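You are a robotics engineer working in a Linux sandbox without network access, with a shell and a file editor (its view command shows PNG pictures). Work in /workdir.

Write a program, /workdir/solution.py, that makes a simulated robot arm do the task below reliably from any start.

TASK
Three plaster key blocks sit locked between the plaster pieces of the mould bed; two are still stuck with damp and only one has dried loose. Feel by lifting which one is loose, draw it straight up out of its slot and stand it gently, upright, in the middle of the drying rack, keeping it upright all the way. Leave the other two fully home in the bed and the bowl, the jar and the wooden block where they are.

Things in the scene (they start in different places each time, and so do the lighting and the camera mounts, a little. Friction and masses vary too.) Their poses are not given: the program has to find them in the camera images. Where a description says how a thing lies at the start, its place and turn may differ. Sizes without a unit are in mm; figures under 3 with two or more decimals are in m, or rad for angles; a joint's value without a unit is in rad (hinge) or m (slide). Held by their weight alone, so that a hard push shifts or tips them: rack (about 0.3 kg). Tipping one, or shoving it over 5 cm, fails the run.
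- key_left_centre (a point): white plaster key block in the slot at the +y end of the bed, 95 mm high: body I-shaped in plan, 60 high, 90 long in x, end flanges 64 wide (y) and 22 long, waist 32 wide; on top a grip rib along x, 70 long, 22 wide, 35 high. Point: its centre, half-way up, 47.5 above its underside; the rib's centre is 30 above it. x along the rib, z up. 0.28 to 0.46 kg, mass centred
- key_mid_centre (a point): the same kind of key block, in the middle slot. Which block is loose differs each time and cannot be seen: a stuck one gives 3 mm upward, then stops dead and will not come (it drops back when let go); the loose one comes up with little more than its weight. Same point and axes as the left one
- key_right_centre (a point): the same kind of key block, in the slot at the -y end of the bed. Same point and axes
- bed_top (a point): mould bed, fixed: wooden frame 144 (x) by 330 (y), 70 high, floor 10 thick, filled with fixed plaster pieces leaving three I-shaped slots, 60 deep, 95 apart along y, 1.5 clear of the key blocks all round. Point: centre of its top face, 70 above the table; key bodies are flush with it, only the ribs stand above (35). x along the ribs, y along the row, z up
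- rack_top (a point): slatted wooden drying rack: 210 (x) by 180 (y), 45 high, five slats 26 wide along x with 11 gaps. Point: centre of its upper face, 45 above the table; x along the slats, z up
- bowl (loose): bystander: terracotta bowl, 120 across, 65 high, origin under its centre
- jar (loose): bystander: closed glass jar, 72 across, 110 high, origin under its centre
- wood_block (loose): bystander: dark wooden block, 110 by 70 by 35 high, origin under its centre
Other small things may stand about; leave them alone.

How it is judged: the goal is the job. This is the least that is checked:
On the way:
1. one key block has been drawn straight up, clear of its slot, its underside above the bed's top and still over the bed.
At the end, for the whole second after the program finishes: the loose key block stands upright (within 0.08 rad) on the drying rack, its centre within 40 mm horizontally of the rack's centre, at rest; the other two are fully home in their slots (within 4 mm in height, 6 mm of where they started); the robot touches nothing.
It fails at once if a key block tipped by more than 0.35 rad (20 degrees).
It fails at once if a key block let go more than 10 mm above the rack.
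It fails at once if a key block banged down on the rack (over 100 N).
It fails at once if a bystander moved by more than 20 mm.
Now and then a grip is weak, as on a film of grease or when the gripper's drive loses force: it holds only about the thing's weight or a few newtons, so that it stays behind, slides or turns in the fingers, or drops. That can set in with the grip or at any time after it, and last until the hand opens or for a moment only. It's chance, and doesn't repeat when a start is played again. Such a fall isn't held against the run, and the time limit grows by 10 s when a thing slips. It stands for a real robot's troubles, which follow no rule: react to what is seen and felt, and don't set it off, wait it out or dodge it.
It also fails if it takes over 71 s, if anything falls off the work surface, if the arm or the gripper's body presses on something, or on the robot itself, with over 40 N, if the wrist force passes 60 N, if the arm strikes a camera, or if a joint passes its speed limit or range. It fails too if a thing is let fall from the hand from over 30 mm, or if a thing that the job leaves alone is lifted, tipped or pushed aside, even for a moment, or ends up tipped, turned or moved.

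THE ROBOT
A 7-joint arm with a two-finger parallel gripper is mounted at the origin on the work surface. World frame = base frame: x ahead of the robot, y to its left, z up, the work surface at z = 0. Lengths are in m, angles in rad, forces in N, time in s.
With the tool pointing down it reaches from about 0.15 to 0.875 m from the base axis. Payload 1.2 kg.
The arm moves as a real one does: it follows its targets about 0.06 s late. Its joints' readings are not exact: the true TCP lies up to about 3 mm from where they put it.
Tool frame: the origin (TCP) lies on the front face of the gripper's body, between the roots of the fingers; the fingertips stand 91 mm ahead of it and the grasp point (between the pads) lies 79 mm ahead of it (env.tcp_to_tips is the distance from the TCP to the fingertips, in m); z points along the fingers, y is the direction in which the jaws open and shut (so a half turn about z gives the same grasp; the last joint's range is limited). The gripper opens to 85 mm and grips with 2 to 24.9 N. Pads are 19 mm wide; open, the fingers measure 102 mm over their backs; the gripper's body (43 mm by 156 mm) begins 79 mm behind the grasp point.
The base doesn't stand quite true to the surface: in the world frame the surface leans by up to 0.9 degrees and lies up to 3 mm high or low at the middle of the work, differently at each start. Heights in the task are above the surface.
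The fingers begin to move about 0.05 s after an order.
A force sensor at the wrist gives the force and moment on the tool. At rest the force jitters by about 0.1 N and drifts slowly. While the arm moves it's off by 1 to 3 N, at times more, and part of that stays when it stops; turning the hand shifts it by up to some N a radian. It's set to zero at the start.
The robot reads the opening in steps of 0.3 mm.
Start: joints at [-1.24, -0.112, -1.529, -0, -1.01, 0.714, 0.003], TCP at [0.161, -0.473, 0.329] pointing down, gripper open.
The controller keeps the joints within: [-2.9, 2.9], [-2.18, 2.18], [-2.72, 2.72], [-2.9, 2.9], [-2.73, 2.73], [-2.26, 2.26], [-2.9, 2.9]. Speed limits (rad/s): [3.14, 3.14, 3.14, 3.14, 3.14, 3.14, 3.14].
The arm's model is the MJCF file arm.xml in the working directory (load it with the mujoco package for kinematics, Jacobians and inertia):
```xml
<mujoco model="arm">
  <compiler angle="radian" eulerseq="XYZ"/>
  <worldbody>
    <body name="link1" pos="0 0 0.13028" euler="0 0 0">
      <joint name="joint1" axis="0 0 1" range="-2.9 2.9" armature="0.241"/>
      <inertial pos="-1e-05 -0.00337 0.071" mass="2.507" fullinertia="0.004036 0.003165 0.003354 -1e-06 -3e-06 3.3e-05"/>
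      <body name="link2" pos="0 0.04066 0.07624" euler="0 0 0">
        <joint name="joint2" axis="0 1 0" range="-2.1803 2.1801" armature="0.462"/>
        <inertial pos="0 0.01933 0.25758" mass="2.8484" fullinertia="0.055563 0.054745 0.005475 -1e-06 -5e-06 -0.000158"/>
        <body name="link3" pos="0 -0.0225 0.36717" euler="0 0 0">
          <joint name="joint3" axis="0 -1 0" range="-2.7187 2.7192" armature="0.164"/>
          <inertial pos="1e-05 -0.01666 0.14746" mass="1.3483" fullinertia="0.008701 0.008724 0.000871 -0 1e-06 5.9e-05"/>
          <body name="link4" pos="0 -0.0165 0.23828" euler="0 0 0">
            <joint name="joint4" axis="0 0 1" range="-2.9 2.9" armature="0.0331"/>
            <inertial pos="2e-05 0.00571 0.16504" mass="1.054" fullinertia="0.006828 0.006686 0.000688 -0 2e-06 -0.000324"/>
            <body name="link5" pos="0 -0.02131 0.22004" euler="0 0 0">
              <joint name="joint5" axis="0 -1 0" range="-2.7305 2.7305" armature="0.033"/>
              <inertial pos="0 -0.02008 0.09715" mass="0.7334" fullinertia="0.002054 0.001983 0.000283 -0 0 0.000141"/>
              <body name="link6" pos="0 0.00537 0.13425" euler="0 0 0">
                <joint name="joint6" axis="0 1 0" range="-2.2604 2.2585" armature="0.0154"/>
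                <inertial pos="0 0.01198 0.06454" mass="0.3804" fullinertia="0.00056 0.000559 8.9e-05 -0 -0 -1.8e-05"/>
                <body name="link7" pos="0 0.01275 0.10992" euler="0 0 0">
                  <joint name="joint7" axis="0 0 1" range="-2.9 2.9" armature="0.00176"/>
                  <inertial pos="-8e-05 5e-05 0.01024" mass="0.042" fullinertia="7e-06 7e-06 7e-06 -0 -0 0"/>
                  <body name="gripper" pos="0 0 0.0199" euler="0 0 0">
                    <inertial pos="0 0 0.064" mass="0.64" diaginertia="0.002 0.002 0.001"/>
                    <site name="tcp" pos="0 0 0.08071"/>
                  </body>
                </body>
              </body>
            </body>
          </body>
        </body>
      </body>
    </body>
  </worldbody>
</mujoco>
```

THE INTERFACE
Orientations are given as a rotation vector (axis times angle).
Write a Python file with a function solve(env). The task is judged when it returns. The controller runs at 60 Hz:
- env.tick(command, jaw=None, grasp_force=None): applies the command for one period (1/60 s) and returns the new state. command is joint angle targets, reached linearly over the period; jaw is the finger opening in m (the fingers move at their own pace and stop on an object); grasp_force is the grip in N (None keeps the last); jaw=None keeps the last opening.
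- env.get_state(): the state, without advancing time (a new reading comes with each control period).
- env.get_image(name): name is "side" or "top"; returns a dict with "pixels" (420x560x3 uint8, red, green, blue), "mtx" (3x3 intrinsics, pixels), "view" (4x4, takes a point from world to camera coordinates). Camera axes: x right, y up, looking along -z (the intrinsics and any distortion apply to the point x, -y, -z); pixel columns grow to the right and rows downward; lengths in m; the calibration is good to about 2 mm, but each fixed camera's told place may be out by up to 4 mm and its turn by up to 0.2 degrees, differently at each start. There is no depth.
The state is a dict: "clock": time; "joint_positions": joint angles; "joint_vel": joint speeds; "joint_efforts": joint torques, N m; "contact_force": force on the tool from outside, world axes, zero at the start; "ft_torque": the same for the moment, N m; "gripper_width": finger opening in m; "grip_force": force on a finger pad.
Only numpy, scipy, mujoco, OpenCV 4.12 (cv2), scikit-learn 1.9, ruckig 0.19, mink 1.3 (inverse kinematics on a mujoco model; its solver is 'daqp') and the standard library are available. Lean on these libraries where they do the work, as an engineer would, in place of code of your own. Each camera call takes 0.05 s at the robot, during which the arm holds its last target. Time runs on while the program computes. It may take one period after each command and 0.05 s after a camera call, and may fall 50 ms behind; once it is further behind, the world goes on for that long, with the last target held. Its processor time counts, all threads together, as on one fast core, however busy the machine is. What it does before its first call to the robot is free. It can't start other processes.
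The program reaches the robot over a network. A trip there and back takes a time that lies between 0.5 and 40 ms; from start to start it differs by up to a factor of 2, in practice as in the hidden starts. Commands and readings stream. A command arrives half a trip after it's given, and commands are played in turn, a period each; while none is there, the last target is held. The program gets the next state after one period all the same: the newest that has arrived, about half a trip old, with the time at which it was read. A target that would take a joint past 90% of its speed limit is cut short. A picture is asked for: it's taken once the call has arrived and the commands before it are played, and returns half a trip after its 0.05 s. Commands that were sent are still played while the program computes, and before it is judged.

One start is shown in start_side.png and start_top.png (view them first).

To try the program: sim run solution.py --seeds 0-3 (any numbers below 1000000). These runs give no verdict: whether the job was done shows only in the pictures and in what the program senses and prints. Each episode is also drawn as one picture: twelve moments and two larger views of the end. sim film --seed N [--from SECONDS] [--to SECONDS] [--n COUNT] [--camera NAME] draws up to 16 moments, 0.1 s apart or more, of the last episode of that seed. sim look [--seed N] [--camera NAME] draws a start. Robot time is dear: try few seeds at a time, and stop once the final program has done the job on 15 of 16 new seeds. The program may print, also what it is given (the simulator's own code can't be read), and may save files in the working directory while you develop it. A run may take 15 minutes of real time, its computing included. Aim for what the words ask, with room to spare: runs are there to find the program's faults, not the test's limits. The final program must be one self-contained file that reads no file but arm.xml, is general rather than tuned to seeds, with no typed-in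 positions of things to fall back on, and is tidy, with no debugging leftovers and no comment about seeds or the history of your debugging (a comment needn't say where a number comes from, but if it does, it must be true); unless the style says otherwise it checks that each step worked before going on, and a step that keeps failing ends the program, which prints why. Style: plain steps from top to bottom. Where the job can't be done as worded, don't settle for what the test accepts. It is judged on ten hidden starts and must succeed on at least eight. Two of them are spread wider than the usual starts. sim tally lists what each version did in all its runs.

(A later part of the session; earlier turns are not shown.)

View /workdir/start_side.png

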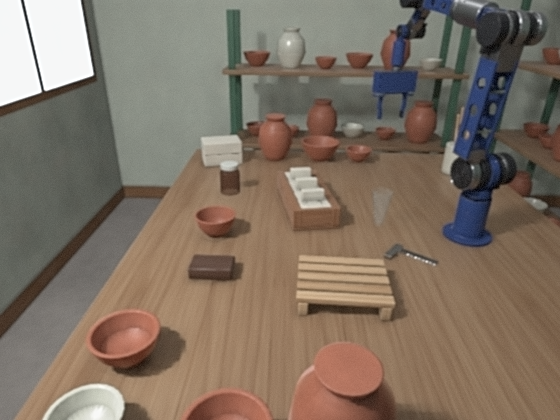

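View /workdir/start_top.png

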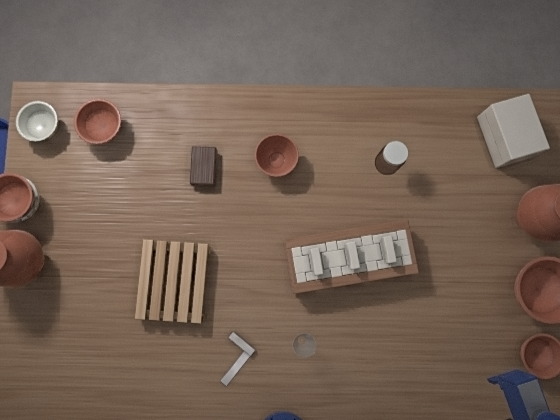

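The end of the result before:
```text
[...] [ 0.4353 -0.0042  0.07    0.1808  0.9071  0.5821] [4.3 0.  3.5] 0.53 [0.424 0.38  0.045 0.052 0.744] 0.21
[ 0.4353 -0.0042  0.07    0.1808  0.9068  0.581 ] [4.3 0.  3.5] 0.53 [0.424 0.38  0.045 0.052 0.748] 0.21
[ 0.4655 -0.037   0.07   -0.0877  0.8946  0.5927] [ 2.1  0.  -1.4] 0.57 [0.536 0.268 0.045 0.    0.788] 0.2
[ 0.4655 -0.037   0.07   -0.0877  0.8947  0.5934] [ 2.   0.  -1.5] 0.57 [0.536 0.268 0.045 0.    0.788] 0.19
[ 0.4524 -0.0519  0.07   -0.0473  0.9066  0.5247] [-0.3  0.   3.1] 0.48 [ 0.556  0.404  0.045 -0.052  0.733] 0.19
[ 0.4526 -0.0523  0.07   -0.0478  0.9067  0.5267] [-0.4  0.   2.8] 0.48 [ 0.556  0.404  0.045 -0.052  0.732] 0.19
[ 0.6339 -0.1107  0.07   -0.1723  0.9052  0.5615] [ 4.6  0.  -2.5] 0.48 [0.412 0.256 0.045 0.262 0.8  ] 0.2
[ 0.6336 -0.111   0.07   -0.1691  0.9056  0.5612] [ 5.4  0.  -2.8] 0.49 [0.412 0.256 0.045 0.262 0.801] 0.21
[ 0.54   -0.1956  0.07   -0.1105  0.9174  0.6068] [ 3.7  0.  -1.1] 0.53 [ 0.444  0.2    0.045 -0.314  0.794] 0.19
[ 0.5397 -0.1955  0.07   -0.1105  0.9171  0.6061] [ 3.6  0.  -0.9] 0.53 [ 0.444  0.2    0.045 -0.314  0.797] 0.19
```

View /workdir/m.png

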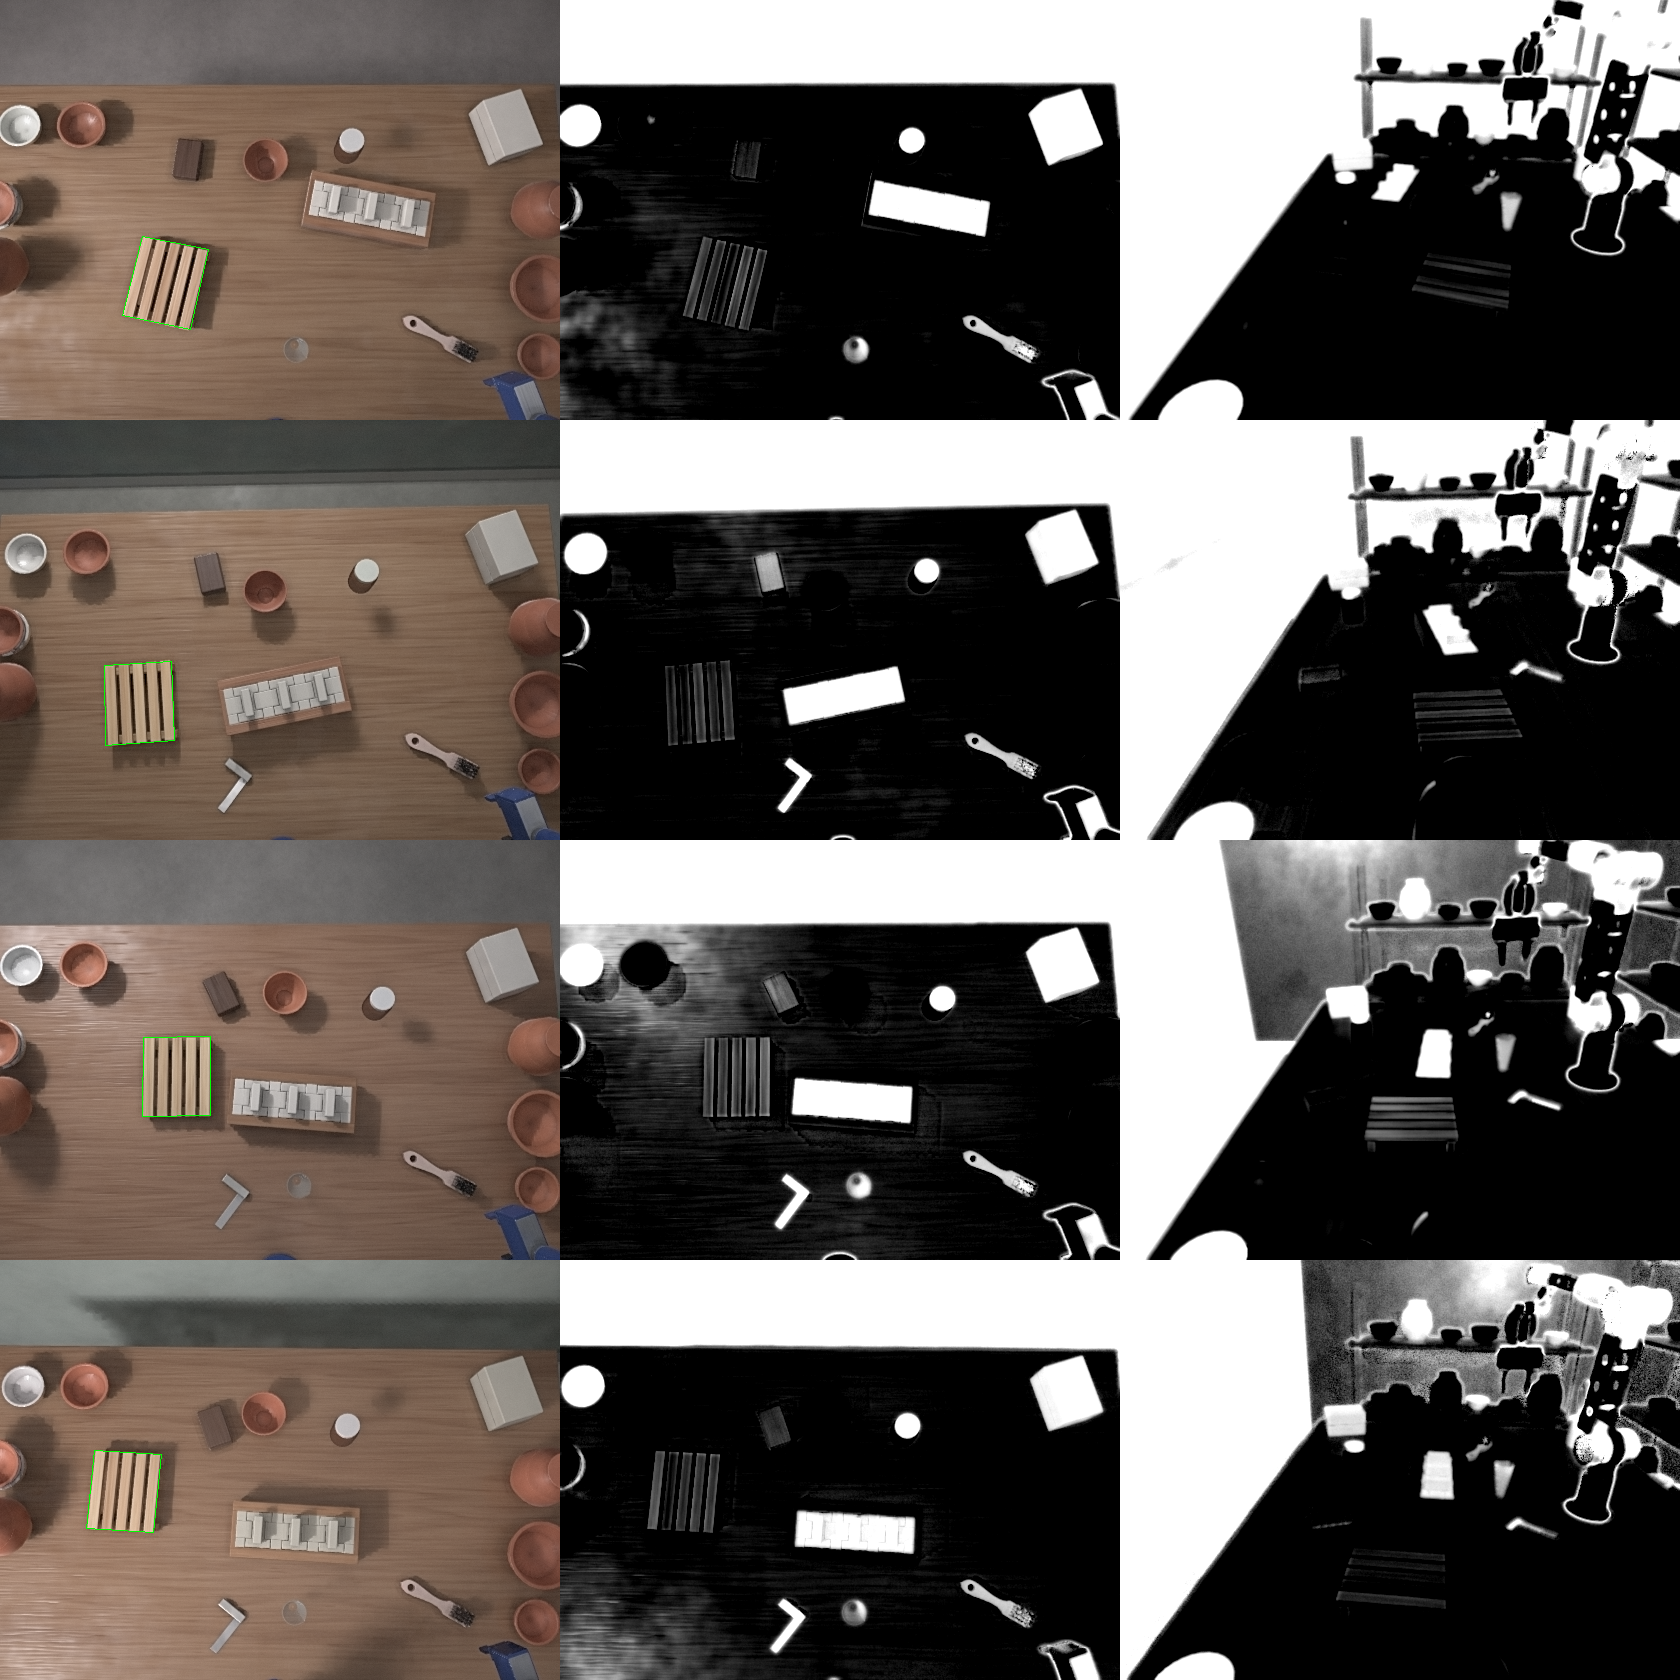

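```bash
cd /workdir; cat > p_arm.py <<'E'

# ---------------------------------------------------------------- moving

class Arm:
    """Moves the point between the fingertips, with the tool pointing down."""

    def __init__(self, env):
        self.env = env
        model = mujoco.MjModel.from_xml_path("arm.xml")
        self.command = mink.Configuration(model)
        self.measured = mink.Configuration(model)
        self.tool_task = mink.FrameTask("tcp", "site", position_cost=1.0, orientation_cost=0.5)
        self.posture_task = mink.PostureTask(model, cost=1e-3 * np.array([0.1, 1, 1, 5, 1, 1, 0.1]), gain=0.02)
        self.limits = [mink.ConfigurationLimit(model),
                       mink.VelocityLimit(model, {f"joint{i}": 2.4 for i in range(1, 8)})]
        self.state = env.get_state()
        self.forces = deque([self.state["contact_force"]], maxlen=3)
        self.command.update(self.state["joint_positions"])
        self.posture_task.set_target_from_configuration(self.command)
        axes = self.command.get_transform_frame_to_world("tcp", "site").rotation().as_matrix()
        self.yaw = np.arctan2(-axes[0, 1], axes[1, 1])
        self.target = self.tips

    @property
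    def tips(self):
        """Where the joint readings put the fingertips."""
        self.measured.update(self.state["joint_positions"])
        tool = self.measured.get_transform_frame_to_world("tcp", "site")
        return tool.apply(self.env.tcp_to_tips * UP)

    @property
    def force(self):
        return np.mean(self.forces, axis=0)

    def tick(self, jaw=None, grip=None):
        """One control period towards self.target and self.yaw."""
        self.tool_task.set_target(mink.SE3.from_rotation_and_translation(
            mink.SO3.from_matrix(turn(self.yaw) @ np.diag([-1.0, 1.0, -1.0])),
            self.target + self.env.tcp_to_tips * UP))
        for _ in range(2):
            velocity = mink.solve_ik(self.command, [self.tool_task, self.posture_task], DT / 2,
                                     "daqp", damping=1e-6, limits=self.limits)
            self.command.integrate_inplace(velocity, DT / 2)
        self.state = self.env.tick(self.command.q, jaw=jaw, grasp_force=grip)
        self.forces.append(self.state["contact_force"])

    def rest(self, seconds):
        """Hold still; returns the mean force over the second half of the time."""
        forces = []
        for _ in range(round(seconds / DT)):
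            self.tick()
            forces.append(self.state["contact_force"])
        return np.mean(forces[len(forces) // 2:], axis=0)

    def move(self, goal, yaw=None, speed=0.45, acceleration=1.5, until=None):
        """Move in a straight line. Returns True if until() ended the move early."""
        plan = InputParameter(4)
        plan.current_position = [*self.target, self.yaw]
        plan.target_position = [*goal, self.yaw if yaw is None else yaw]
        plan.max_velocity = [speed] * 3 + [1.2]
        plan.max_acceleration = [acceleration] * 3 + [4.0]
        plan.max_jerk = [8 * acceleration] * 3 + [30.0]
        plan.synchronization = Synchronization.Phase
        path = Trajectory(4)
        Ruckig(4).calculate(plan, path)
        for t in np.arange(DT, path.duration + DT, DT):
            pose = path.at_time(min(t, path.duration))[0]
            self.target, self.yaw = np.array(pose[:3]), pose[3]
            self.tick()
            if until and until():
                return True
        return False

E
cat > p_log.py <<'E'

_solve=solve
def solve(env):
    import pickle
    class W:
        tcp_to_tips=env.tcp_to_tips
        L=[];I=[]
        def tick(s,q,jaw=None,grasp_force=None):
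            st=env.tick(q,jaw=jaw,grasp_force=grasp_force); s.L.append((np.array(q),jaw,st)); return st
        def get_state(s): return env.get_state()
        def get_image(s,n):
            d=env.get_image(n); s.I.append((n,d)); return d
    w=W()
    try: _solve(w)
    finally:
        n=int(abs(w.I[0][1]["view"][0][3])*1e7); print("log",n)
        pickle.dump((w.L,w.I),open("/workdir/data/l_%d.pkl"%n,"wb"))
E
cat > p_exp.py <<'E'
def solve(env):
    arm=Arm(env)
    top,side=View(env,'top'),View(env,'side')
    p,y,s=search_plane(top,top.white,.07,bed_pattern,.18)
    p,y,s=fit_outline([top],BED_PLASTER,p,y,[0,1,3])
    p2,_,_=fit_outline([side],BED_PLASTER,p,y,[0,2]); p[0]=(p[0]+p2[0])/2
    r,ry,_=search_plane(top,np.log(top.grey+5),.045,rack_pattern,.152)
    print(p,p2,y)
    arm.tick(jaw=.055)
    for i,o in enumerate((-.095,0,.095)):
        k=p+turn(y)@[0,o,0]
        arm.move(k+.055*UP,y); arm.move(k+.015*UP,speed=.1); f=arm.rest(.3)
        arm.move(k-.012*UP,speed=.012,until=lambda:arm.force[2]-f[2]>4)
        z=arm.tips[2]; print('touch',arm.state['clock'],z); k[2]=z
        arm.move(k+.004*UP); f=arm.rest(.3)
        arm.tick(jaw=0,grip=24.9); arm.rest(1.0)
        st=arm.move(k+.018*UP,speed=.012,until=lambda:arm.force[2]-f[2]<-11)
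        print(st,arm.state['clock'],arm.rest(.3)-f)
        if not st:
            arm.move(k+.08*UP,speed=.05); arm.move(k+.125*UP); arm.rest(.5)
            arm.move([r[0],r[1],arm.target[2]],ry,speed=.3,acceleration=.8); arm.move(r+.08*UP); f2=arm.rest(.4)
            arm.move(r+.05*UP,speed=.012,until=lambda:arm.force[2]-f2[2]>4); arm.rest(.4)
        else: arm.move(k+.004*UP,speed=.02)
        arm.tick(jaw=.055); arm.rest(.5); arm.move(arm.target+.055*UP)
        if not st: break
    arm.move([.25,-.35,.25]);View(env,'top'),View(env,'side')
E
cat > show.py <<'E'
import pickle,sys,mujoco,numpy as np
np.set_printoptions(suppress=True,linewidth=200)
m=mujoco.MjModel.from_xml_path('arm.xml');d=mujoco.MjData(m)
def fk(q):
    d.qpos[:]=q;mujoco.mj_kinematics(m,d);return d.site_xpos[0]+d.site_xmat[0].reshape(3,3)[:,2]*.0907
L,I=pickle.load(open(f'data/l_{sys.argv[1]}.pkl','rb'))
a,b,n=float(sys.argv[2]),float(sys.argv[3]),int(sys.argv[4])
f=lambda v,p=1:' '.join(f'{x:6.{p}f}' for x in v)
for q,j,s in L[::n]:
    if a<=s['clock']<=b: print(f"{s['clock']:5.2f} c",f(fk(q)*1e3),'e',f((fk(s['joint_positions'])-fk(q))*1e3),'F',f(s['contact_force']),'M',f(s['ft_torque'],2),f"w {s['gripper_width']*1e3:.1f} g {s['grip_force']:.1f}")
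E
cat p_vision.py p_arm.py p_exp.py p_log.py > dev.py; sim run dev.py --seeds 0; python show.py 18813 0 40 6
```

```text
seed 0: ran (18.94 s, 0.19 s of it while the program computed)
  peaks (forces smoothed over 0.04 s; joint_speed as a share of its limit): {'wrist_N': 6.23, 'joint_speed': 0.45}
  printed:
    [ 0.60980585 -0.24301803  0.07      ] [ 0.60736985 -0.24301803  0.06723503] -0.19746548623964422
    touch 4.0083 0.07084668318897161
    False 6.825 [-0.6615978   0.33116037 -4.3541218 ]
    log 18813
seed 0 drawn, picture: /workdir/pics/film_9_0.png
1 run
 0.33 c  161.5 -470.1  233.8 e   -0.0    0.0   -0.0 F   -0.1   -0.0    0.1 M  -0.00  -0.00  -0.00 w 84.6 g 0.0
 0.42 c  163.5 -469.5  233.3 e   -3.2    3.1   -2.9 F   -1.3    1.7    0.9 M   0.16   0.06   0.00 w 80.9 g 0.0
 0.53 c  176.6 -465.4  230.0 e  -14.7   -4.7    0.0 F   -4.4   -2.1   -0.9 M  -0.17   0.36  -0.01 w 69.4 g 0.0
 0.62 c  204.7 -456.6  222.9 e  -22.8   -6.5    4.2 F   -2.4    0.3   -0.5 M  -0.02   0.08   0.00 w 57.9 g 0.0
 0.72 c  245.9 -443.8  212.4 e  -29.7   -8.6    7.3 F   -3.1   -2.0    0.1 M  -0.01   0.07   0.00 w 55.3 g 0.0
 0.82 c  290.8 -429.8  201.1 e  -28.4   -8.1    7.5 F   -2.2   -0.2    1.0 M   0.05  -0.02  -0.01 w 55.0 g 0.0
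 0.93 c  335.8 -415.8  189.7 e  -26.6   -5.7    4.4 F   -2.1   -0.4   -1.8 M   0.03   0.04  -0.00 w 55.0 g 0.0
 1.02 c  380.8 -401.7  178.3 e  -26.7   -3.9    3.8 F   -0.7    0.9    0.0 M  -0.00   0.10  -0.02 w 55.0 g 0.0
 1.12 c  425.8 -387.7  166.9 e  -27.1   -4.6    3.8 F   -3.4    0.7   -0.1 M   0.01   0.11  -0.01 w 55.0 g 0.0
 1.23 c  470.8 -373.7  155.5 e  -26.8   -5.2    3.8 F   -3.3   -0.2   -0.2 M  -0.02   0.12  -0.02 w 55.0 g 0.0
 1.32 c  515.6 -359.7  144.1 e  -26.6   -5.1    3.8 F   -5.7   -0.6   -0.6 M  -0.03   0.14  -0.02 w 55.0 g 0.0
 1.43 c  554.7 -347.5  134.2 e  -21.4   -2.8    2.4 F   -3.6   -1.4   -2.2 M  -0.00   0.09  -0.03 w 55.0 g 0.0
 1.52 c  579.9 -339.7  127.9 e  -12.9    0.6   -0.5 F   -4.7   -0.4   -0.0 M  -0.03   0.11  -0.04 w 55.0 g 0.0
 1.62 c  590.1 -336.5  125.3 e   -4.6    3.8   -3.1 F   -4.0   -0.7    0.4 M  -0.02   0.10  -0.03 w 55.0 g 0.0
 1.73 c  591.2 -336.2  125.0 e   -0.8    4.3   -3.1 F   -4.8   -1.3   -0.4 M  -0.05   0.15  -0.03 w 55.0 g 0.0
 1.82 c  591.2 -336.2  121.9 e   -0.0    2.6    1.6 F   -4.9   -1.8    0.2 M  -0.06   0.15  -0.04 w 55.0 g 0.0
 1.93 c  591.2 -336.2  112.5 e    0.7    1.0    8.9 F   -4.6   -1.5    0.5 M  -0.05   0.18  -0.04 w 55.0 g 0.0
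 2.02 c  591.2 -336.2  102.5 e    2.6   -1.0    9.1 F   -4.2   -1.9   -0.4 M  -0.07   0.13  -0.04 w 55.0 g 0.0
 2.12 c  591.2 -336.2   92.5 e   -0.1    0.0    7.3 F   -5.8   -1.6    0.1 M  -0.05   0.18  -0.04 w 55.0 g 0.0
 2.23 c  591.2 -336.2   85.6 e   -0.0   -0.2    3.4 F   -5.7   -2.0   -0.2 M  -0.06   0.18  -0.04 w 55.0 g 0.0
 2.33 c  591.2 -336.2   85.0 e   -0.1   -0.2   -0.9 F   -5.2   -1.5   -0.4 M  -0.05   0.18  -0.04 w 55.0 g 0.0
 2.42 c  591.2 -336.2   85.0 e   -0.3   -0.1   -0.8 F   -5.2   -1.7   -0.4 M  -0.05   0.17  -0.03 w 55.0 g 0.0
 2.52 c  591.2 -336.2   85.0 e   -0.1   -0.3   -0.7 F   -5.4   -1.9   -0.2 M  -0.06   0.17  -0.03 w 55.0 g 0.0
 2.62 c  591.2 -336.2   84.9 e    0.2   -0.4   -0.6 F   -5.0   -1.9   -0.1 M  -0.05   0.17  -0.05 w 55.0 g 0.0
 2.73 c  591.2 -336.2   83.8 e    0.4   -0.5    0.6 F   -5.1   -1.7   -0.4 M  -0.06   0.17  -0.04 w 55.0 g 0.0
 2.83 c  591.2 -336.2   82.6 e    0.7   -0.7    1.7 F   -5.2   -1.8   -0.0 M  -0.06   0.17  -0.03 w 55.0 g 0.0
 2.92 c  591.2 -336.2   81.4 e    0.5   -0.6    1.9 F   -4.8   -1.9   -0.1 M  -0.05   0.18  -0.04 w 55.0 g 0.0
 3.02 c  591.2 -336.2   80.2 e    0.1   -0.4    1.5 F   -5.2   -2.1    0.3 M  -0.05   0.18  -0.03 w 55.0 g 0.0
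 3.12 c  591.2 -336.2   79.0 e   -0.1   -0.2    1.1 F   -5.0   -1.7   -0.3 M  -0.05   0.17  -0.04 w 55.0 g 0.0
 3.23 c  591.2 -336.2   77.8 e   -0.2   -0.2    0.9 F   -5.1   -2.1    0.0 M  -0.06   0.18  -0.03 w 55.0 g 0.0
 3.33 c  591.2 -336.2   76.6 e   -0.1   -0.2    0.8 F   -4.9   -2.1   -0.1 M  -0.05   0.18  -0.04 w 55.0 g 0.0
 3.42 c  591.2 -336.2   75.4 e   -0.2   -0.2    0.7 F   -5.4   -1.8    0.1 M  -0.06   0.18  -0.03 w 55.0 g 0.0
 3.52 c  591.2 -336.2   74.2 e   -0.2   -0.2    0.7 F   -5.1   -1.7   -0.2 M  -0.05   0.18  -0.03 w 55.0 g 0.0
 3.62 c  591.2 -336.2   73.0 e   -0.1   -0.2    0.6 F   -5.4   -1.9   -0.4 M  -0.05   0.18  -0.04 w 55.0 g 0.0
 3.73 c  591.2 -336.2   71.8 e   -0.1   -0.2    0.7 F   -5.5   -1.8   -0.1 M  -0.05   0.18  -0.04 w 55.0 g 0.0
 3.83 c  591.2 -336.2   70.6 e   -0.1   -0.2    0.7 F   -5.0   -1.9   -0.0 M  -0.05   0.17  -0.04 w 55.0 g 0.0
 3.92 c  591.2 -336.2   69.4 e   -0.1   -0.4    1.4 F   -5.5   -2.2    3.4 M   0.00   0.15  -0.04 w 55.0 g 2.0
 4.03 c  591.2 -336.2   68.4 e   -0.1   -0.4    2.4 F   -5.8   -1.8    5.0 M   0.10   0.22  -0.02 w 55.0 g 2.6
 4.12 c  591.2 -336.2   71.0 e   -0.1   -0.4   -0.2 F   -6.1   -1.7    5.5 M   0.16   0.30  -0.01 w 55.0 g 2.8
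 4.22 c  591.2 -336.2   74.7 e   -0.1   -0.3   -3.9 F   -5.2   -2.1    4.1 M   0.02   0.13  -0.04 w 55.0 g 2.1
 4.33 c  591.2 -336.2   74.8 e   -0.3   -0.3   -4.0 F   -5.3   -2.2    2.8 M  -0.09   0.03  -0.12 w 55.0 g 1.4
 4.42 c  591.2 -336.2   74.8 e   -0.5   -0.1   -4.0 F   -4.6   -2.4    1.0 M  -0.14  -0.01  -0.08 w 55.0 g 0.6
 4.53 c  591.2 -336.2   74.8 e   -1.6    0.8   -4.0 F   -5.0   -1.6    0.9 M  -0.12   0.06  -0.04 w 55.0 g 0.7
 4.62 c  591.2 -336.2   74.8 e   -2.6    1.8   -3.8 F   -5.2   -2.0   -0.1 M  -0.05   0.19  -0.04 w 55.0 g 0.0
 4.72 c  591.2 -336.2   74.8 e   -2.4    1.7   -2.8 F   -5.1   -1.8   -0.0 M  -0.05   0.17  -0.03 w 47.8 g 0.0
 4.83 c  591.2 -336.2   74.8 e   -1.0    0.9   -1.6 F   -5.0   -1.9   -0.5 M  -0.06   0.15  -0.04 w 35.5 g 0.0
 4.92 c  591.2 -336.2   74.8 e   -0.8    0.6   -0.8 F   -5.5   -2.3    1.1 M  -0.21   0.26  -0.03 w 22.7 g 0.6
 5.03 c  591.2 -336.2   74.8 e   -0.8    0.6   -0.7 F   -5.5   -2.2   -0.7 M  -0.06   0.19  -0.02 w 21.9 g 24.9
 5.12 c  591.2 -336.2   74.8 e   -0.9    0.6   -0.8 F   -5.5   -1.9   -1.2 M   0.00   0.14  -0.01 w 21.9 g 24.9
 5.22 c  591.2 -336.2   74.8 e   -0.9    0.6   -0.8 F   -5.3   -2.1   -1.2 M  -0.02   0.17  -0.01 w 21.9 g 24.9
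 5.33 c  591.2 -336.2   74.8 e   -0.9    0.7   -0.7 F   -5.4   -2.0   -1.7 M  -0.04   0.19  -0.02 w 21.9 g 24.9
 5.42 c  591.2 -336.2   74.8 e   -0.9    0.7   -0.7 F   -5.5   -2.0   -1.9 M  -0.03   0.18  -0.03 w 21.9 g 24.9
 5.53 c  591.2 -336.2   74.8 e   -0.9    0.7   -0.8 F   -5.4   -2.0   -2.1 M  -0.04   0.18  -0.02 w 21.9 g 24.9
 5.62 c  591.2 -336.2   74.9 e   -0.9    0.7   -0.8 F   -5.5   -1.8   -2.3 M  -0.04   0.17  -0.02 w 21.9 g 24.9
 5.72 c  591.2 -336.2   76.1 e   -0.8    0.8   -1.9 F   -5.1   -1.9   -3.9 M  -0.06   0.18  -0.03 w 21.9 g 24.9
 5.83 c  591.2 -336.2   77.3 e   -0.6    0.7   -2.1 F   -5.2   -2.0   -4.0 M  -0.05   0.19  -0.03 w 21.9 g 24.9
 5.92 c  591.2 -336.2   78.5 e    0.0    0.4   -1.5 F   -4.9   -1.8   -3.4 M  -0.05   0.17  -0.03 w 21.9 g 24.9
 6.03 c  591.2 -336.2   79.7 e    0.2    0.3   -1.0 F   -5.2   -1.5   -3.7 M  -0.04   0.18  -0.03 w 21.9 g 24.9
 6.12 c  591.2 -336.2   80.9 e    0.1    0.3   -0.8 F   -5.3   -1.6   -4.0 M  -0.05   0.19  -0.04 w 21.9 g 24.9
 6.22 c  591.2 -336.2   82.1 e    0.2    0.3   -0.7 F   -5.3   -2.1   -4.0 M  -0.05   0.18  -0.04 w 21.9 g 24.9
 6.33 c  591.2 -336.2   83.3 e    0.2    0.3   -0.6 F   -5.4   -1.9   -3.7 M  -0.04   0.18  -0.04 w 21.9 g 24.9
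 6.42 c  591.2 -336.2   84.5 e    0.1    0.3   -0.6 F   -5.4   -1.8   -4.2 M  -0.05   0.17  -0.03 w 21.9 g 24.9
 6.53 c  591.2 -336.2   85.7 e    0.1    0.2   -0.6 F   -5.4   -2.0   -4.0 M  -0.05   0.18  -0.03 w 21.9 g 24.9
 6.62 c  591.2 -336.2   86.9 e    0.1    0.1   -0.7 F   -5.4   -1.7   -3.9 M  -0.05   0.18  -0.04 w 21.9 g 24.9
 6.72 c  591.2 -336.2   88.1 e    0.0    0.0   -0.6 F   -5.0   -1.7   -3.8 M  -0.05   0.19  -0.04 w 21.9 g 24.9
 6.83 c  591.2 -336.2   88.8 e    0.0    0.0   -0.2 F   -5.1   -1.8   -3.9 M  -0.05   0.19  -0.04 w 21.9 g 24.9
 6.92 c  591.2 -336.2   88.8 e    0.1   -0.1    0.2 F   -5.3   -1.5   -3.9 M  -0.05   0.18  -0.04 w 21.9 g 24.9
 7.03 c  591.2 -336.2   88.8 e   -0.0   -0.0    0.2 F   -5.2   -1.7   -4.0 M  -0.04   0.18  -0.03 w 21.9 g 24.9
 7.12 c  591.2 -336.2   88.8 e   -0.0    0.0    0.2 F   -5.4   -1.7   -3.9 M  -0.04   0.19  -0.04 w 21.9 g 24.9
 7.22 c  591.2 -336.2   90.7 e   -0.1    0.0   -1.6 F   -5.2   -1.6   -4.2 M  -0.05   0.18  -0.04 w 21.9 g 24.9
 7.33 c  591.2 -336.2   95.6 e   -0.4    0.2   -3.9 F   -4.8   -1.6   -4.4 M  -0.04   0.18  -0.03 w 21.9 g 24.9
 7.42 c  591.2 -336.2  100.6 e   -0.6    0.3   -2.9 F   -5.8   -1.4   -3.6 M  -0.03   0.20  -0.03 w 21.9 g 24.9
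 7.53 c  591.2 -336.2  105.6 e   -0.0   -0.0   -2.5 F   -5.0   -1.4   -4.0 M  -0.05   0.17  -0.03 w 21.9 g 24.9
 7.62 c  591.2 -336.2  110.6 e    0.1   -0.1   -2.4 F   -5.4   -1.7   -4.5 M  -0.05   0.18  -0.03 w 21.9 g 24.9
 7.72 c  591.2 -336.2  115.6 e   -0.1    0.0   -2.6 F   -5.6   -1.4   -4.3 M  -0.04   0.18  -0.04 w 21.9 g 24.9
 7.83 c  591.2 -336.2  120.6 e   -0.1    0.0   -2.6 F   -5.0   -1.4   -4.2 M  -0.05   0.19  -0.03 w 21.9 g 24.9
 7.92 c  591.2 -336.2  125.6 e   -0.1    0.0   -2.7 F   -5.3   -1.0   -3.4 M  -0.04   0.18  -0.04 w 21.9 g 24.9
 8.03 c  591.2 -336.2  130.6 e   -0.1    0.0   -2.7 F   -5.2   -1.7   -4.4 M  -0.05   0.17  -0.03 w 21.9 g 24.9
 8.12 c  591.2 -336.2  135.6 e   -0.0    0.0   -2.7 F   -5.6   -1.7   -3.7 M  -0.05   0.18  -0.03 w 21.9 g 24.9
 8.22 c  591.2 -336.2  140.6 e   -0.0    0.0   -2.7 F   -5.4   -1.5   -3.5 M  -0.05   0.18  -0.04 w 21.9 g 24.9
 8.32 c  591.2 -336.2  145.6 e   -0.0    0.0   -2.7 F   -5.2   -2.6   -3.5 M  -0.05   0.18  -0.03 w 21.9 g 24.9
 8.43 c  591.2 -336.2  150.2 e   -0.0    0.0   -2.3 F   -5.3   -2.0   -3.6 M  -0.05   0.18  -0.04 w 21.9 g 24.9
 8.53 c  591.2 -336.2  150.9 e    0.2   -0.1    0.7 F   -5.3   -1.4   -3.5 M  -0.05   0.19  -0.03 w 21.9 g 24.9
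 8.62 c  591.2 -336.2  154.0 e    0.7   -0.3   -2.4 F   -5.1   -2.0   -4.7 M  -0.07   0.17  -0.03 w 21.9 g 24.9
 8.72 c  591.2 -336.2  167.9 e   -0.7    0.4  -11.1 F   -4.4   -1.7   -5.0 M  -0.04   0.19  -0.03 w 21.9 g 24.9
 8.82 c  591.2 -336.2  185.4 e   -2.0    1.1  -11.2 F   -6.0   -0.9   -5.7 M   0.02   0.30  -0.04 w 21.9 g 24.9
 8.93 c  591.2 -336.2  194.9 e    2.0   -1.2   -1.7 F   -5.9   -2.1   -1.8 M  -0.05   0.17  -0.04 w 21.9 g 24.9
 9.03 c  591.2 -336.2  195.8 e    2.4   -1.4    3.9 F   -5.0   -2.1   -2.3 M  -0.07   0.15  -0.04 w 21.9 g 24.9
 9.12 c  591.2 -336.2  195.8 e   -0.9    0.5    3.5 F   -6.3   -1.2   -3.2 M   0.04   0.33  -0.04 w 21.9 g 24.9
 9.22 c  591.2 -336.2  195.8 e    1.4   -0.8    3.5 F   -5.2   -2.0   -3.7 M  -0.05   0.17  -0.04 w 21.9 g 24.9
 9.32 c  591.2 -336.2  195.8 e    1.1   -0.6    3.2 F   -5.0   -1.7   -4.2 M  -0.06   0.17  -0.03 w 21.9 g 24.9
 9.43 c  591.2 -336.2  195.8 e   -0.4    0.2    2.7 F   -5.5   -1.5   -3.5 M  -0.03   0.22  -0.04 w 21.9 g 24.9
 9.53 c  591.2 -336.2  195.8 e   -0.2    0.1    2.1 F   -5.1   -1.8   -4.1 M  -0.05   0.17  -0.04 w 21.9 g 24.9
 9.62 c  590.7 -334.5  195.8 e    0.4   -1.7    1.4 F   -4.7   -1.8   -3.3 M  -0.05   0.17  -0.03 w 21.9 g 24.9
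 9.72 c  588.5 -326.1  195.8 e    2.2   -9.3   -1.7 F   -4.2   -2.7   -4.7 M  -0.16   0.03  -0.04 w 21.9 g 24.9
 9.82 c  584.1 -309.8  195.8 e   -1.4  -18.2   -3.0 F   -6.2   -4.4   -4.3 M  -0.46   0.42  -0.04 w 21.9 g 24.9
 9.93 c  577.6 -285.6  195.8 e    1.9  -20.7   -2.5 F   -5.0   -2.2   -4.9 M  -0.19   0.11  -0.03 w 21.9 g 24.9
10.03 c  569.7 -256.2  195.8 e    3.3  -20.9   -1.9 F   -5.2    0.1   -5.6 M  -0.05   0.17  -0.04 w 21.9 g 24.9
10.12 c  561.7 -226.2  195.8 e    3.1  -20.0   -1.5 F   -4.9   -1.2   -4.9 M  -0.06   0.19  -0.03 w 21.9 g 24.9
10.22 c  553.7 -196.2  195.8 e    3.9  -18.3   -1.1 F   -7.1   -0.6   -3.4 M  -0.06   0.17  -0.03 w 21.9 g 24.9
10.32 c  545.6 -166.2  195.8 e    5.0  -15.7   -0.9 F   -3.9   -1.0   -4.1 M   0.11   0.12  -0.04 w 21.9 g 24.9
10.43 c  537.6 -136.2  195.8 e    5.1  -16.2   -0.7 F   -4.9   -1.8   -3.7 M  -0.06   0.19  -0.04 w 21.9 g 24.9
10.53 c  529.6 -106.2  195.8 e    5.1  -15.9   -0.6 F   -4.9   -1.9   -3.0 M  -0.00   0.18  -0.03 w 21.9 g 24.9
10.62 c  521.5  -76.2  195.8 e    5.1  -16.0   -0.4 F   -4.0   -2.8   -3.8 M  -0.05   0.18  -0.03 w 21.9 g 24.9
10.72 c  513.5  -46.2  195.8 e    5.1  -16.0   -0.3 F   -4.1   -2.4   -3.5 M  -0.05   0.17  -0.04 w 21.9 g 24.9
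10.82 c  505.5  -16.2  195.8 e    5.0  -15.9   -0.3 F   -5.4   -3.4   -4.4 M  -0.04   0.17  -0.03 w 21.9 g 24.9
10.93 c  497.4   13.8  195.8 e    5.0  -15.9   -0.2 F   -4.5   -3.2   -4.3 M  -0.04   0.18  -0.04 w 21.9 g 24.9
11.03 c  489.4   43.8  195.8 e    5.0  -15.9   -0.1 F   -4.6   -3.0   -3.1 M  -0.04   0.18  -0.04 w 21.9 g 24.9
11.12 c  481.4   73.8  195.8 e    4.9  -15.9   -0.1 F   -6.0   -2.3   -3.6 M  -0.05   0.17  -0.03 w 21.9 g 24.9
11.22 c  473.3  103.8  195.8 e    4.9  -15.9   -0.0 F   -5.1   -1.1   -3.8 M  -0.05   0.18  -0.04 w 21.9 g 24.9
11.32 c  465.3  133.8  195.8 e    4.9  -15.9   -0.0 F   -6.6   -2.5   -3.7 M  -0.05   0.18  -0.04 w 21.9 g 24.9
11.43 c  457.3  163.8  195.8 e    4.8  -15.9    0.0 F   -4.8   -3.4   -6.1 M  -0.03   0.14  -0.03 w 21.9 g 24.9
11.53 c  449.2  193.8  195.8 e    2.7  -16.6   -1.3 F   -5.7   -2.2   -5.5 M  -0.04   0.19  -0.04 w 21.9 g 24.9
11.62 c  441.2  223.8  195.8 e    0.9  -17.5   -2.0 F   -5.7   -2.7   -3.1 M  -0.05   0.19  -0.03 w 21.9 g 24.9
11.72 c  433.9  251.1  195.8 e    0.3  -15.6   -2.0 F   -5.2   -2.4   -2.5 M   0.01   0.21  -0.04 w 21.9 g 24.9
11.82 c  428.5  271.3  195.8 e    0.8   -9.9   -1.9 F   -6.3   -1.2   -3.5 M   0.11   0.13  -0.04 w 21.9 g 24.9
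11.93 c  425.2  283.4  195.8 e   -1.2   -5.6   -2.0 F   -4.8   -1.8   -3.7 M   0.05   0.23  -0.04 w 21.9 g 24.9
12.03 c  424.1  287.7  195.8 e   -1.8   -1.2   -1.5 F   -5.3   -1.4   -4.3 M   0.06   0.21  -0.04 w 21.9 g 24.9
12.12 c  424.0  288.0  195.8 e   -1.4    0.2   -0.8 F   -5.0   -1.6   -3.8 M   0.00   0.19  -0.04 w 21.9 g 24.9
12.22 c  424.0  288.0  191.1 e   -0.8   -0.0    3.8 F   -5.3   -1.8   -3.7 M  -0.05   0.18  -0.04 w 21.9 g 24.9
12.32 c  424.0  288.0  173.7 e    1.2    1.3   15.5 F   -5.2   -1.3   -1.7 M  -0.04   0.19  -0.03 w 21.9 g 24.9
12.43 c  424.0  288.0  149.6 e    3.6    2.8   17.9 F   -5.2   -0.2   -3.3 M   0.03   0.07  -0.03 w 21.9 g 24.9
12.53 c  424.0  288.0  131.0 e    0.5    0.6   11.5 F   -5.6   -0.2   -4.9 M  -0.05   0.19  -0.04 w 21.9 g 24.9
12.62 c  424.0  288.0  125.2 e   -0.8   -0.4    2.1 F   -5.5   -1.7   -5.4 M  -0.05   0.20  -0.03 w 21.9 g 24.9
12.72 c  424.0  288.0  125.0 e    0.3    0.3    0.4 F   -5.3   -1.8   -3.4 M  -0.05   0.20  -0.04 w 21.9 g 24.9
12.82 c  424.0  288.0  125.0 e    2.0    1.4    0.5 F   -4.9   -1.5   -3.8 M  -0.01   0.13  -0.03 w 21.9 g 24.9
12.93 c  424.0  288.0  125.0 e    1.4    0.9    0.4 F   -5.1   -2.0   -4.0 M  -0.05   0.19  -0.04 w 21.9 g 24.9
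13.03 c  424.0  288.0  125.0 e    0.5    0.3    0.2 F   -5.1   -2.1   -3.9 M  -0.05   0.18  -0.03 w 21.9 g 24.9
13.12 c  424.0  288.0  124.8 e    0.6    0.3    0.2 F   -5.1   -1.8   -3.7 M  -0.04   0.18  -0.03 w 21.9 g 24.9
13.22 c  424.0  288.0  123.6 e    0.9    0.6    0.7 F   -5.2   -1.9   -3.8 M  -0.05   0.19  -0.04 w 21.9 g 24.9
13.32 c  424.0  288.0  122.4 e    0.4    0.2    0.8 F   -5.1   -2.1   -3.9 M  -0.05   0.20  -0.04 w 21.9 g 24.9
13.43 c  424.0  288.0  121.2 e   -0.4   -0.4    1.0 F   -5.3   -1.5   -3.6 M  -0.04   0.20  -0.04 w 21.9 g 24.9
13.53 c  424.0  288.0  120.0 e   -0.2   -0.2    1.4 F   -5.4   -1.5   -3.9 M  -0.04   0.19  -0.04 w 21.9 g 24.9
13.62 c  424.0  288.0  118.8 e    0.6    0.3    1.6 F   -5.5   -1.7   -4.1 M  -0.04   0.19  -0.03 w 21.9 g 24.9
13.72 c  424.0  288.0  117.6 e    0.5    0.3    1.4 F   -5.5   -1.7   -3.9 M  -0.04   0.17  -0.03 w 21.9 g 24.9
13.82 c  424.0  288.0  116.4 e    0.1   -0.0    1.1 F   -5.5   -1.8   -3.9 M  -0.05   0.19  -0.04 w 21.9 g 24.9
13.93 c  424.0  288.0  115.2 e    0.3    0.1    0.8 F   -5.3   -1.9   -3.7 M  -0.04   0.17  -0.04 w 21.9 g 24.9
14.03 c  424.0  288.0  114.0 e    0.1   -0.0    0.7 F   -5.5   -1.8   -3.8 M  -0.03   0.19  -0.04 w 21.9 g 24.9
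14.12 c  424.0  288.0  112.8 e    0.2   -0.0    1.2 F   -5.2   -1.7   -1.6 M   0.03   0.24  -0.04 w 21.9 g 24.9
14.22 c  424.0  288.0  111.6 e    0.3   -0.1    2.4 F   -5.4   -2.0    1.3 M   0.04   0.31  -0.03 w 21.9 g 24.9
14.32 c  424.0  288.0  111.6 e    0.3   -0.1    2.3 F   -6.1   -2.5    3.5 M  -0.04   0.45  -0.03 w 21.9 g 24.9
14.43 c  424.0  288.0  111.6 e    0.3   -0.1    2.3 F   -6.7   -3.0    5.2 M  -0.10   0.54  -0.03 w 21.9 g 24.9
14.53 c  424.0  288.0  111.6 e    0.3   -0.1    2.3 F   -6.9   -3.1    5.9 M  -0.11   0.57  -0.04 w 21.9 g 24.9
14.62 c  424.0  288.0  111.6 e    0.3   -0.2    2.3 F   -6.8   -3.1    5.8 M  -0.11   0.57  -0.04 w 21.9 g 24.9
14.72 c  424.0  288.0  111.6 e    1.0    0.4    1.5 F   -5.6   -1.9    0.1 M  -0.02   0.20  -0.01 w 24.0 g 0.0
14.82 c  424.0  288.0  111.6 e    1.4    1.0   -0.0 F   -5.8   -1.3    0.0 M  -0.03   0.19  -0.03 w 35.0 g 0.0
14.93 c  424.0  288.0  111.6 e    0.5    0.1   -0.4 F   -5.1   -2.0   -0.2 M  -0.07   0.18  -0.04 w 47.8 g 0.0
15.03 c  424.0  288.0  111.6 e    0.7    0.4   -0.5 F   -5.2   -1.9   -0.2 M  -0.06   0.17  -0.03 w 54.2 g 0.0
15.12 c  424.0  288.0  111.6 e    1.4    0.9   -0.4 F   -5.4   -1.6    0.0 M  -0.05   0.18  -0.04 w 55.0 g 0.0
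15.22 c  424.0  288.0  112.7 e    1.4    1.0   -1.6 F   -5.4   -1.7    0.0 M  -0.05   0.19  -0.04 w 55.0 g 0.0
15.32 c  424.0  288.0  123.3 e   -0.7   -0.5  -11.6 F   -5.7   -1.4   -1.8 M  -0.03   0.17  -0.04 w 55.0 g 0.0
15.43 c  424.0  288.0  143.1 e   -3.9   -2.7  -18.0 F   -4.7   -1.9   -0.6 M  -0.08   0.20  -0.03 w 55.0 g 0.0
15.53 c  424.0  288.0  160.6 e    0.6    0.4  -11.9 F   -5.1   -1.5    0.3 M  -0.03   0.13  -0.04 w 55.0 g 0.0
15.62 c  424.0  288.0  166.4 e    1.0    0.7   -1.9 F   -4.1   -1.6    1.1 M  -0.05   0.18  -0.04 w 55.0 g 0.0
15.72 c  423.9  287.8  166.6 e    0.7    0.6    0.3 F   -4.6   -1.6    0.0 M  -0.04   0.16  -0.04 w 55.0 g 0.0
15.82 c  422.2  281.3  167.5 e    2.1    6.0    0.3 F   -4.7   -0.8   -0.5 M   0.02   0.15  -0.04 w 55.0 g 0.0
15.93 c  416.5  260.7  170.2 e    4.7   15.0   -0.2 F   -4.2   -0.6   -1.3 M   0.02   0.17  -0.04 w 55.0 g 0.0
16.02 c  406.9  225.3  174.8 e    6.9   23.2   -1.4 F   -4.6   -1.7   -0.1 M   0.02   0.15  -0.03 w 55.0 g 0.0
16.12 c  394.9  181.1  180.6 e    7.8   26.5   -1.4 F   -4.2   -1.6   -0.7 M  -0.03   0.18  -0.04 w 55.0 g 0.0
16.23 c  382.6  136.1  186.4 e    7.9   26.2   -0.9 F   -4.3   -2.3   -0.8 M  -0.05   0.18  -0.04 w 55.0 g 0.0
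16.32 c  370.3   91.1  192.3 e    8.0   25.9   -0.6 F   -3.6   -1.9   -0.1 M  -0.06   0.18  -0.04 w 55.0 g 0.0
16.43 c  358.0   46.1  198.2 e    8.3   25.7   -0.5 F   -6.8   -3.9    0.4 M  -0.05   0.17  -0.04 w 55.0 g 0.0
16.52 c  345.8    1.1  204.1 e    8.4   25.6   -0.4 F   -5.4   -0.4    0.6 M  -0.05   0.17  -0.03 w 55.0 g 0.0
16.62 c  333.5  -43.9  210.0 e    8.4   25.4   -0.3 F   -4.8   -1.3   -1.2 M  -0.04   0.18  -0.03 w 55.0 g 0.0
16.73 c  321.2  -88.9  215.9 e    8.1   25.3   -1.3 F   -4.9    0.2   -0.0 M  -0.06   0.15  -0.03 w 55.0 g 0.0
16.82 c  308.9 -133.9  221.7 e    5.3   26.0   -3.4 F   -4.4   -0.4    1.1 M  -0.06   0.18  -0.03 w 55.0 g 0.0
16.93 c  296.7 -178.9  227.6 e    4.3   26.8   -3.2 F   -4.3   -1.9   -0.7 M  -0.05   0.18  -0.03 w 55.0 g 0.0
17.02 c  284.4 -223.9  233.5 e    4.5   26.5   -3.1 F   -5.5   -1.4    1.6 M  -0.06   0.17  -0.04 w 55.0 g 0.0
17.12 c  272.1 -268.8  239.4 e    4.0   25.6   -3.0 F   -5.6   -0.5    2.8 M  -0.05   0.18  -0.03 w 55.0 g 0.0
17.23 c  261.1 -309.3  244.7 e    3.2   21.2   -2.5 F   -4.5   -2.3   -0.9 M  -0.07   0.16  -0.04 w 55.0 g 0.0
17.32 c  253.7 -336.3  248.2 e   -0.8   11.6   -1.6 F   -6.2   -1.9    0.0 M  -0.11   0.17  -0.04 w 55.0 g 0.0
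17.43 c  250.4 -348.4  249.8 e   -3.7    2.9   -0.7 F   -5.8   -2.2   -1.0 M  -0.11   0.18  -0.04 w 55.0 g 0.0
17.52 c  250.0 -350.0  250.0 e   -4.2   -1.1   -0.1 F   -5.5   -1.8   -0.7 M  -0.09   0.21  -0.03 w 55.0 g 0.0
```

View /workdir/pics/film_9_0.png

```bash
cd /workdir; sim run dev.py --seeds 1-3
```

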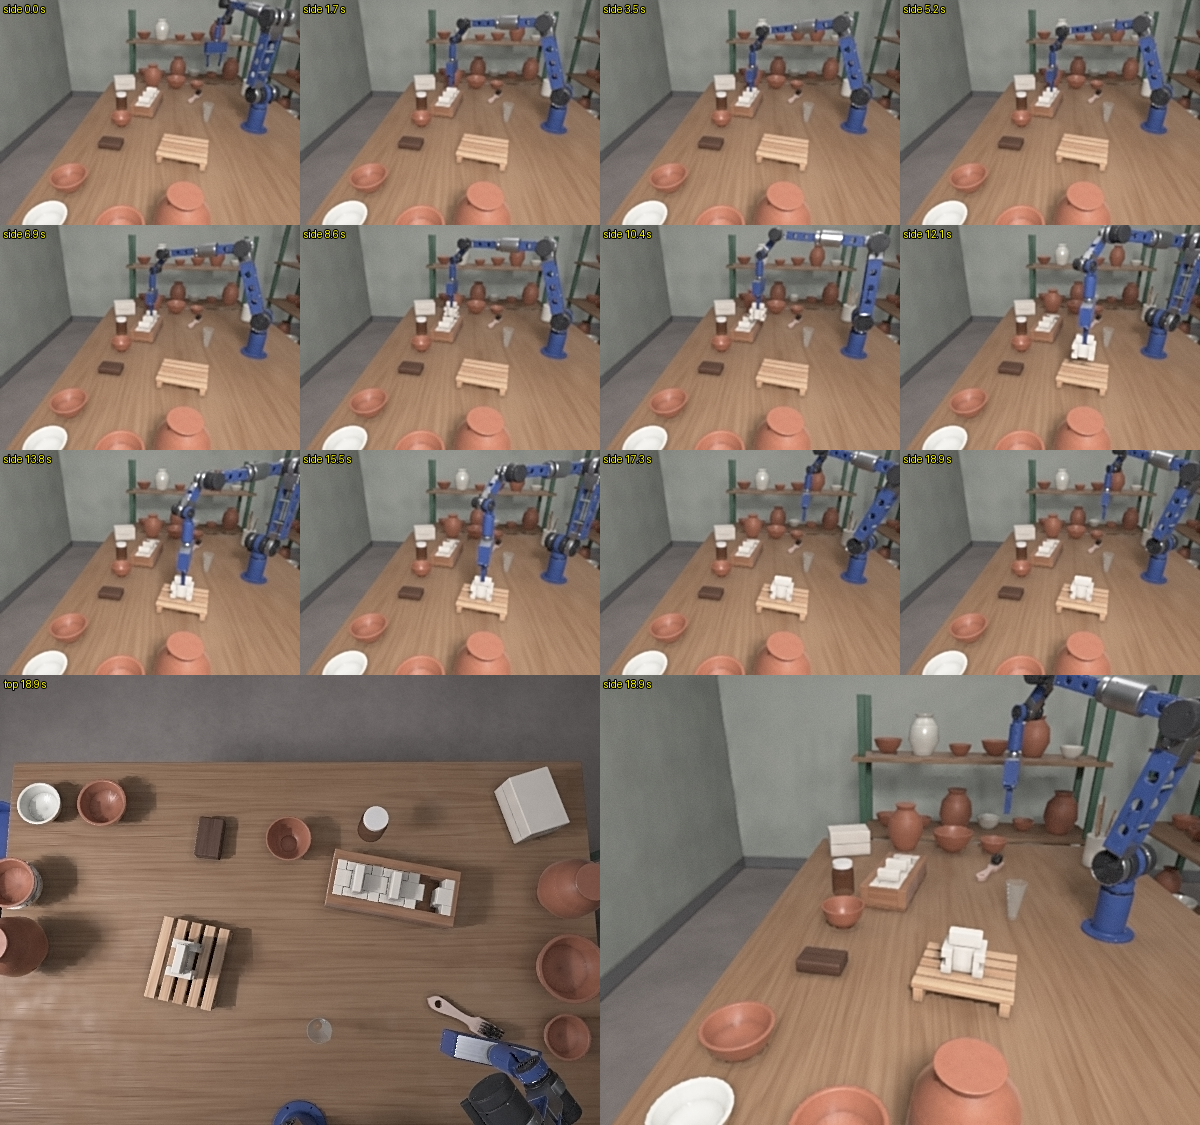

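```text
seed 1: ran (19.04 s, 0.19 s of it while the program computed)
  peaks (forces smoothed over 0.04 s; joint_speed as a share of its limit): {'wrist_N': 8.41, 'joint_speed': 0.46}
  printed:
    [ 0.4374202  -0.00417407  0.07      ] [ 0.4394993  -0.00417407  0.0735106 ] 0.18084885192684216
    touch 4.1417 0.07173071777612416
    False 6.9583 [ 0.82587837 -5.13674975 -5.39885804]
    log 231236
seed 2: ran (32.92 s, 0.19 s of it while the program computed)
  peaks (forces smoothed over 0.04 s; joint_speed as a share of its limit): {'wrist_N': 20.13, 'joint_speed': 0.43}
  printed:
    [ 0.58219028 -0.16303898  0.07      ] [ 0.58270187 -0.16303898  0.06439133] -0.1634847783078621
    touch 4.225 0.06758899103325516
    True 6.375 [  3.49477179  -1.84855161 -17.21513113]
    touch 11.275 0.06852539463444263
    True 13.425 [  3.28850963  -1.21952135 -17.00574282]
    touch 18.2417 0.06957530332454354
    False 21.0583 [-0.41564106  0.11665408 -4.01243974]
    log 101744
seed 3: ran (26.71 s, 0.17 s of it while the program computed)
  peaks (forces smoothed over 0.04 s; joint_speed as a share of its limit): {'wrist_N': 20.16, 'joint_speed': 0.43}
  printed:
    [ 0.57345391 -0.19701336  0.07      ] [ 0.57280873 -0.19701336  0.06889309] 0.03498915943183529
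    touch 4.3917 0.06726508414594706
    True 6.5583 [  2.26031737   3.80903414 -16.56076269]
    touch 11.5583 0.06749740813971161
    False 14.375 [-0.37843663  5.34008983 -6.15871152]
    log 127222
seed 1 drawn, picture: /workdir/pics/film_12_1.png
seed 2 drawn, picture: /workdir/pics/film_12_2.png
seed 3 drawn, picture: /workdir/pics/film_12_3.png
3 run
```

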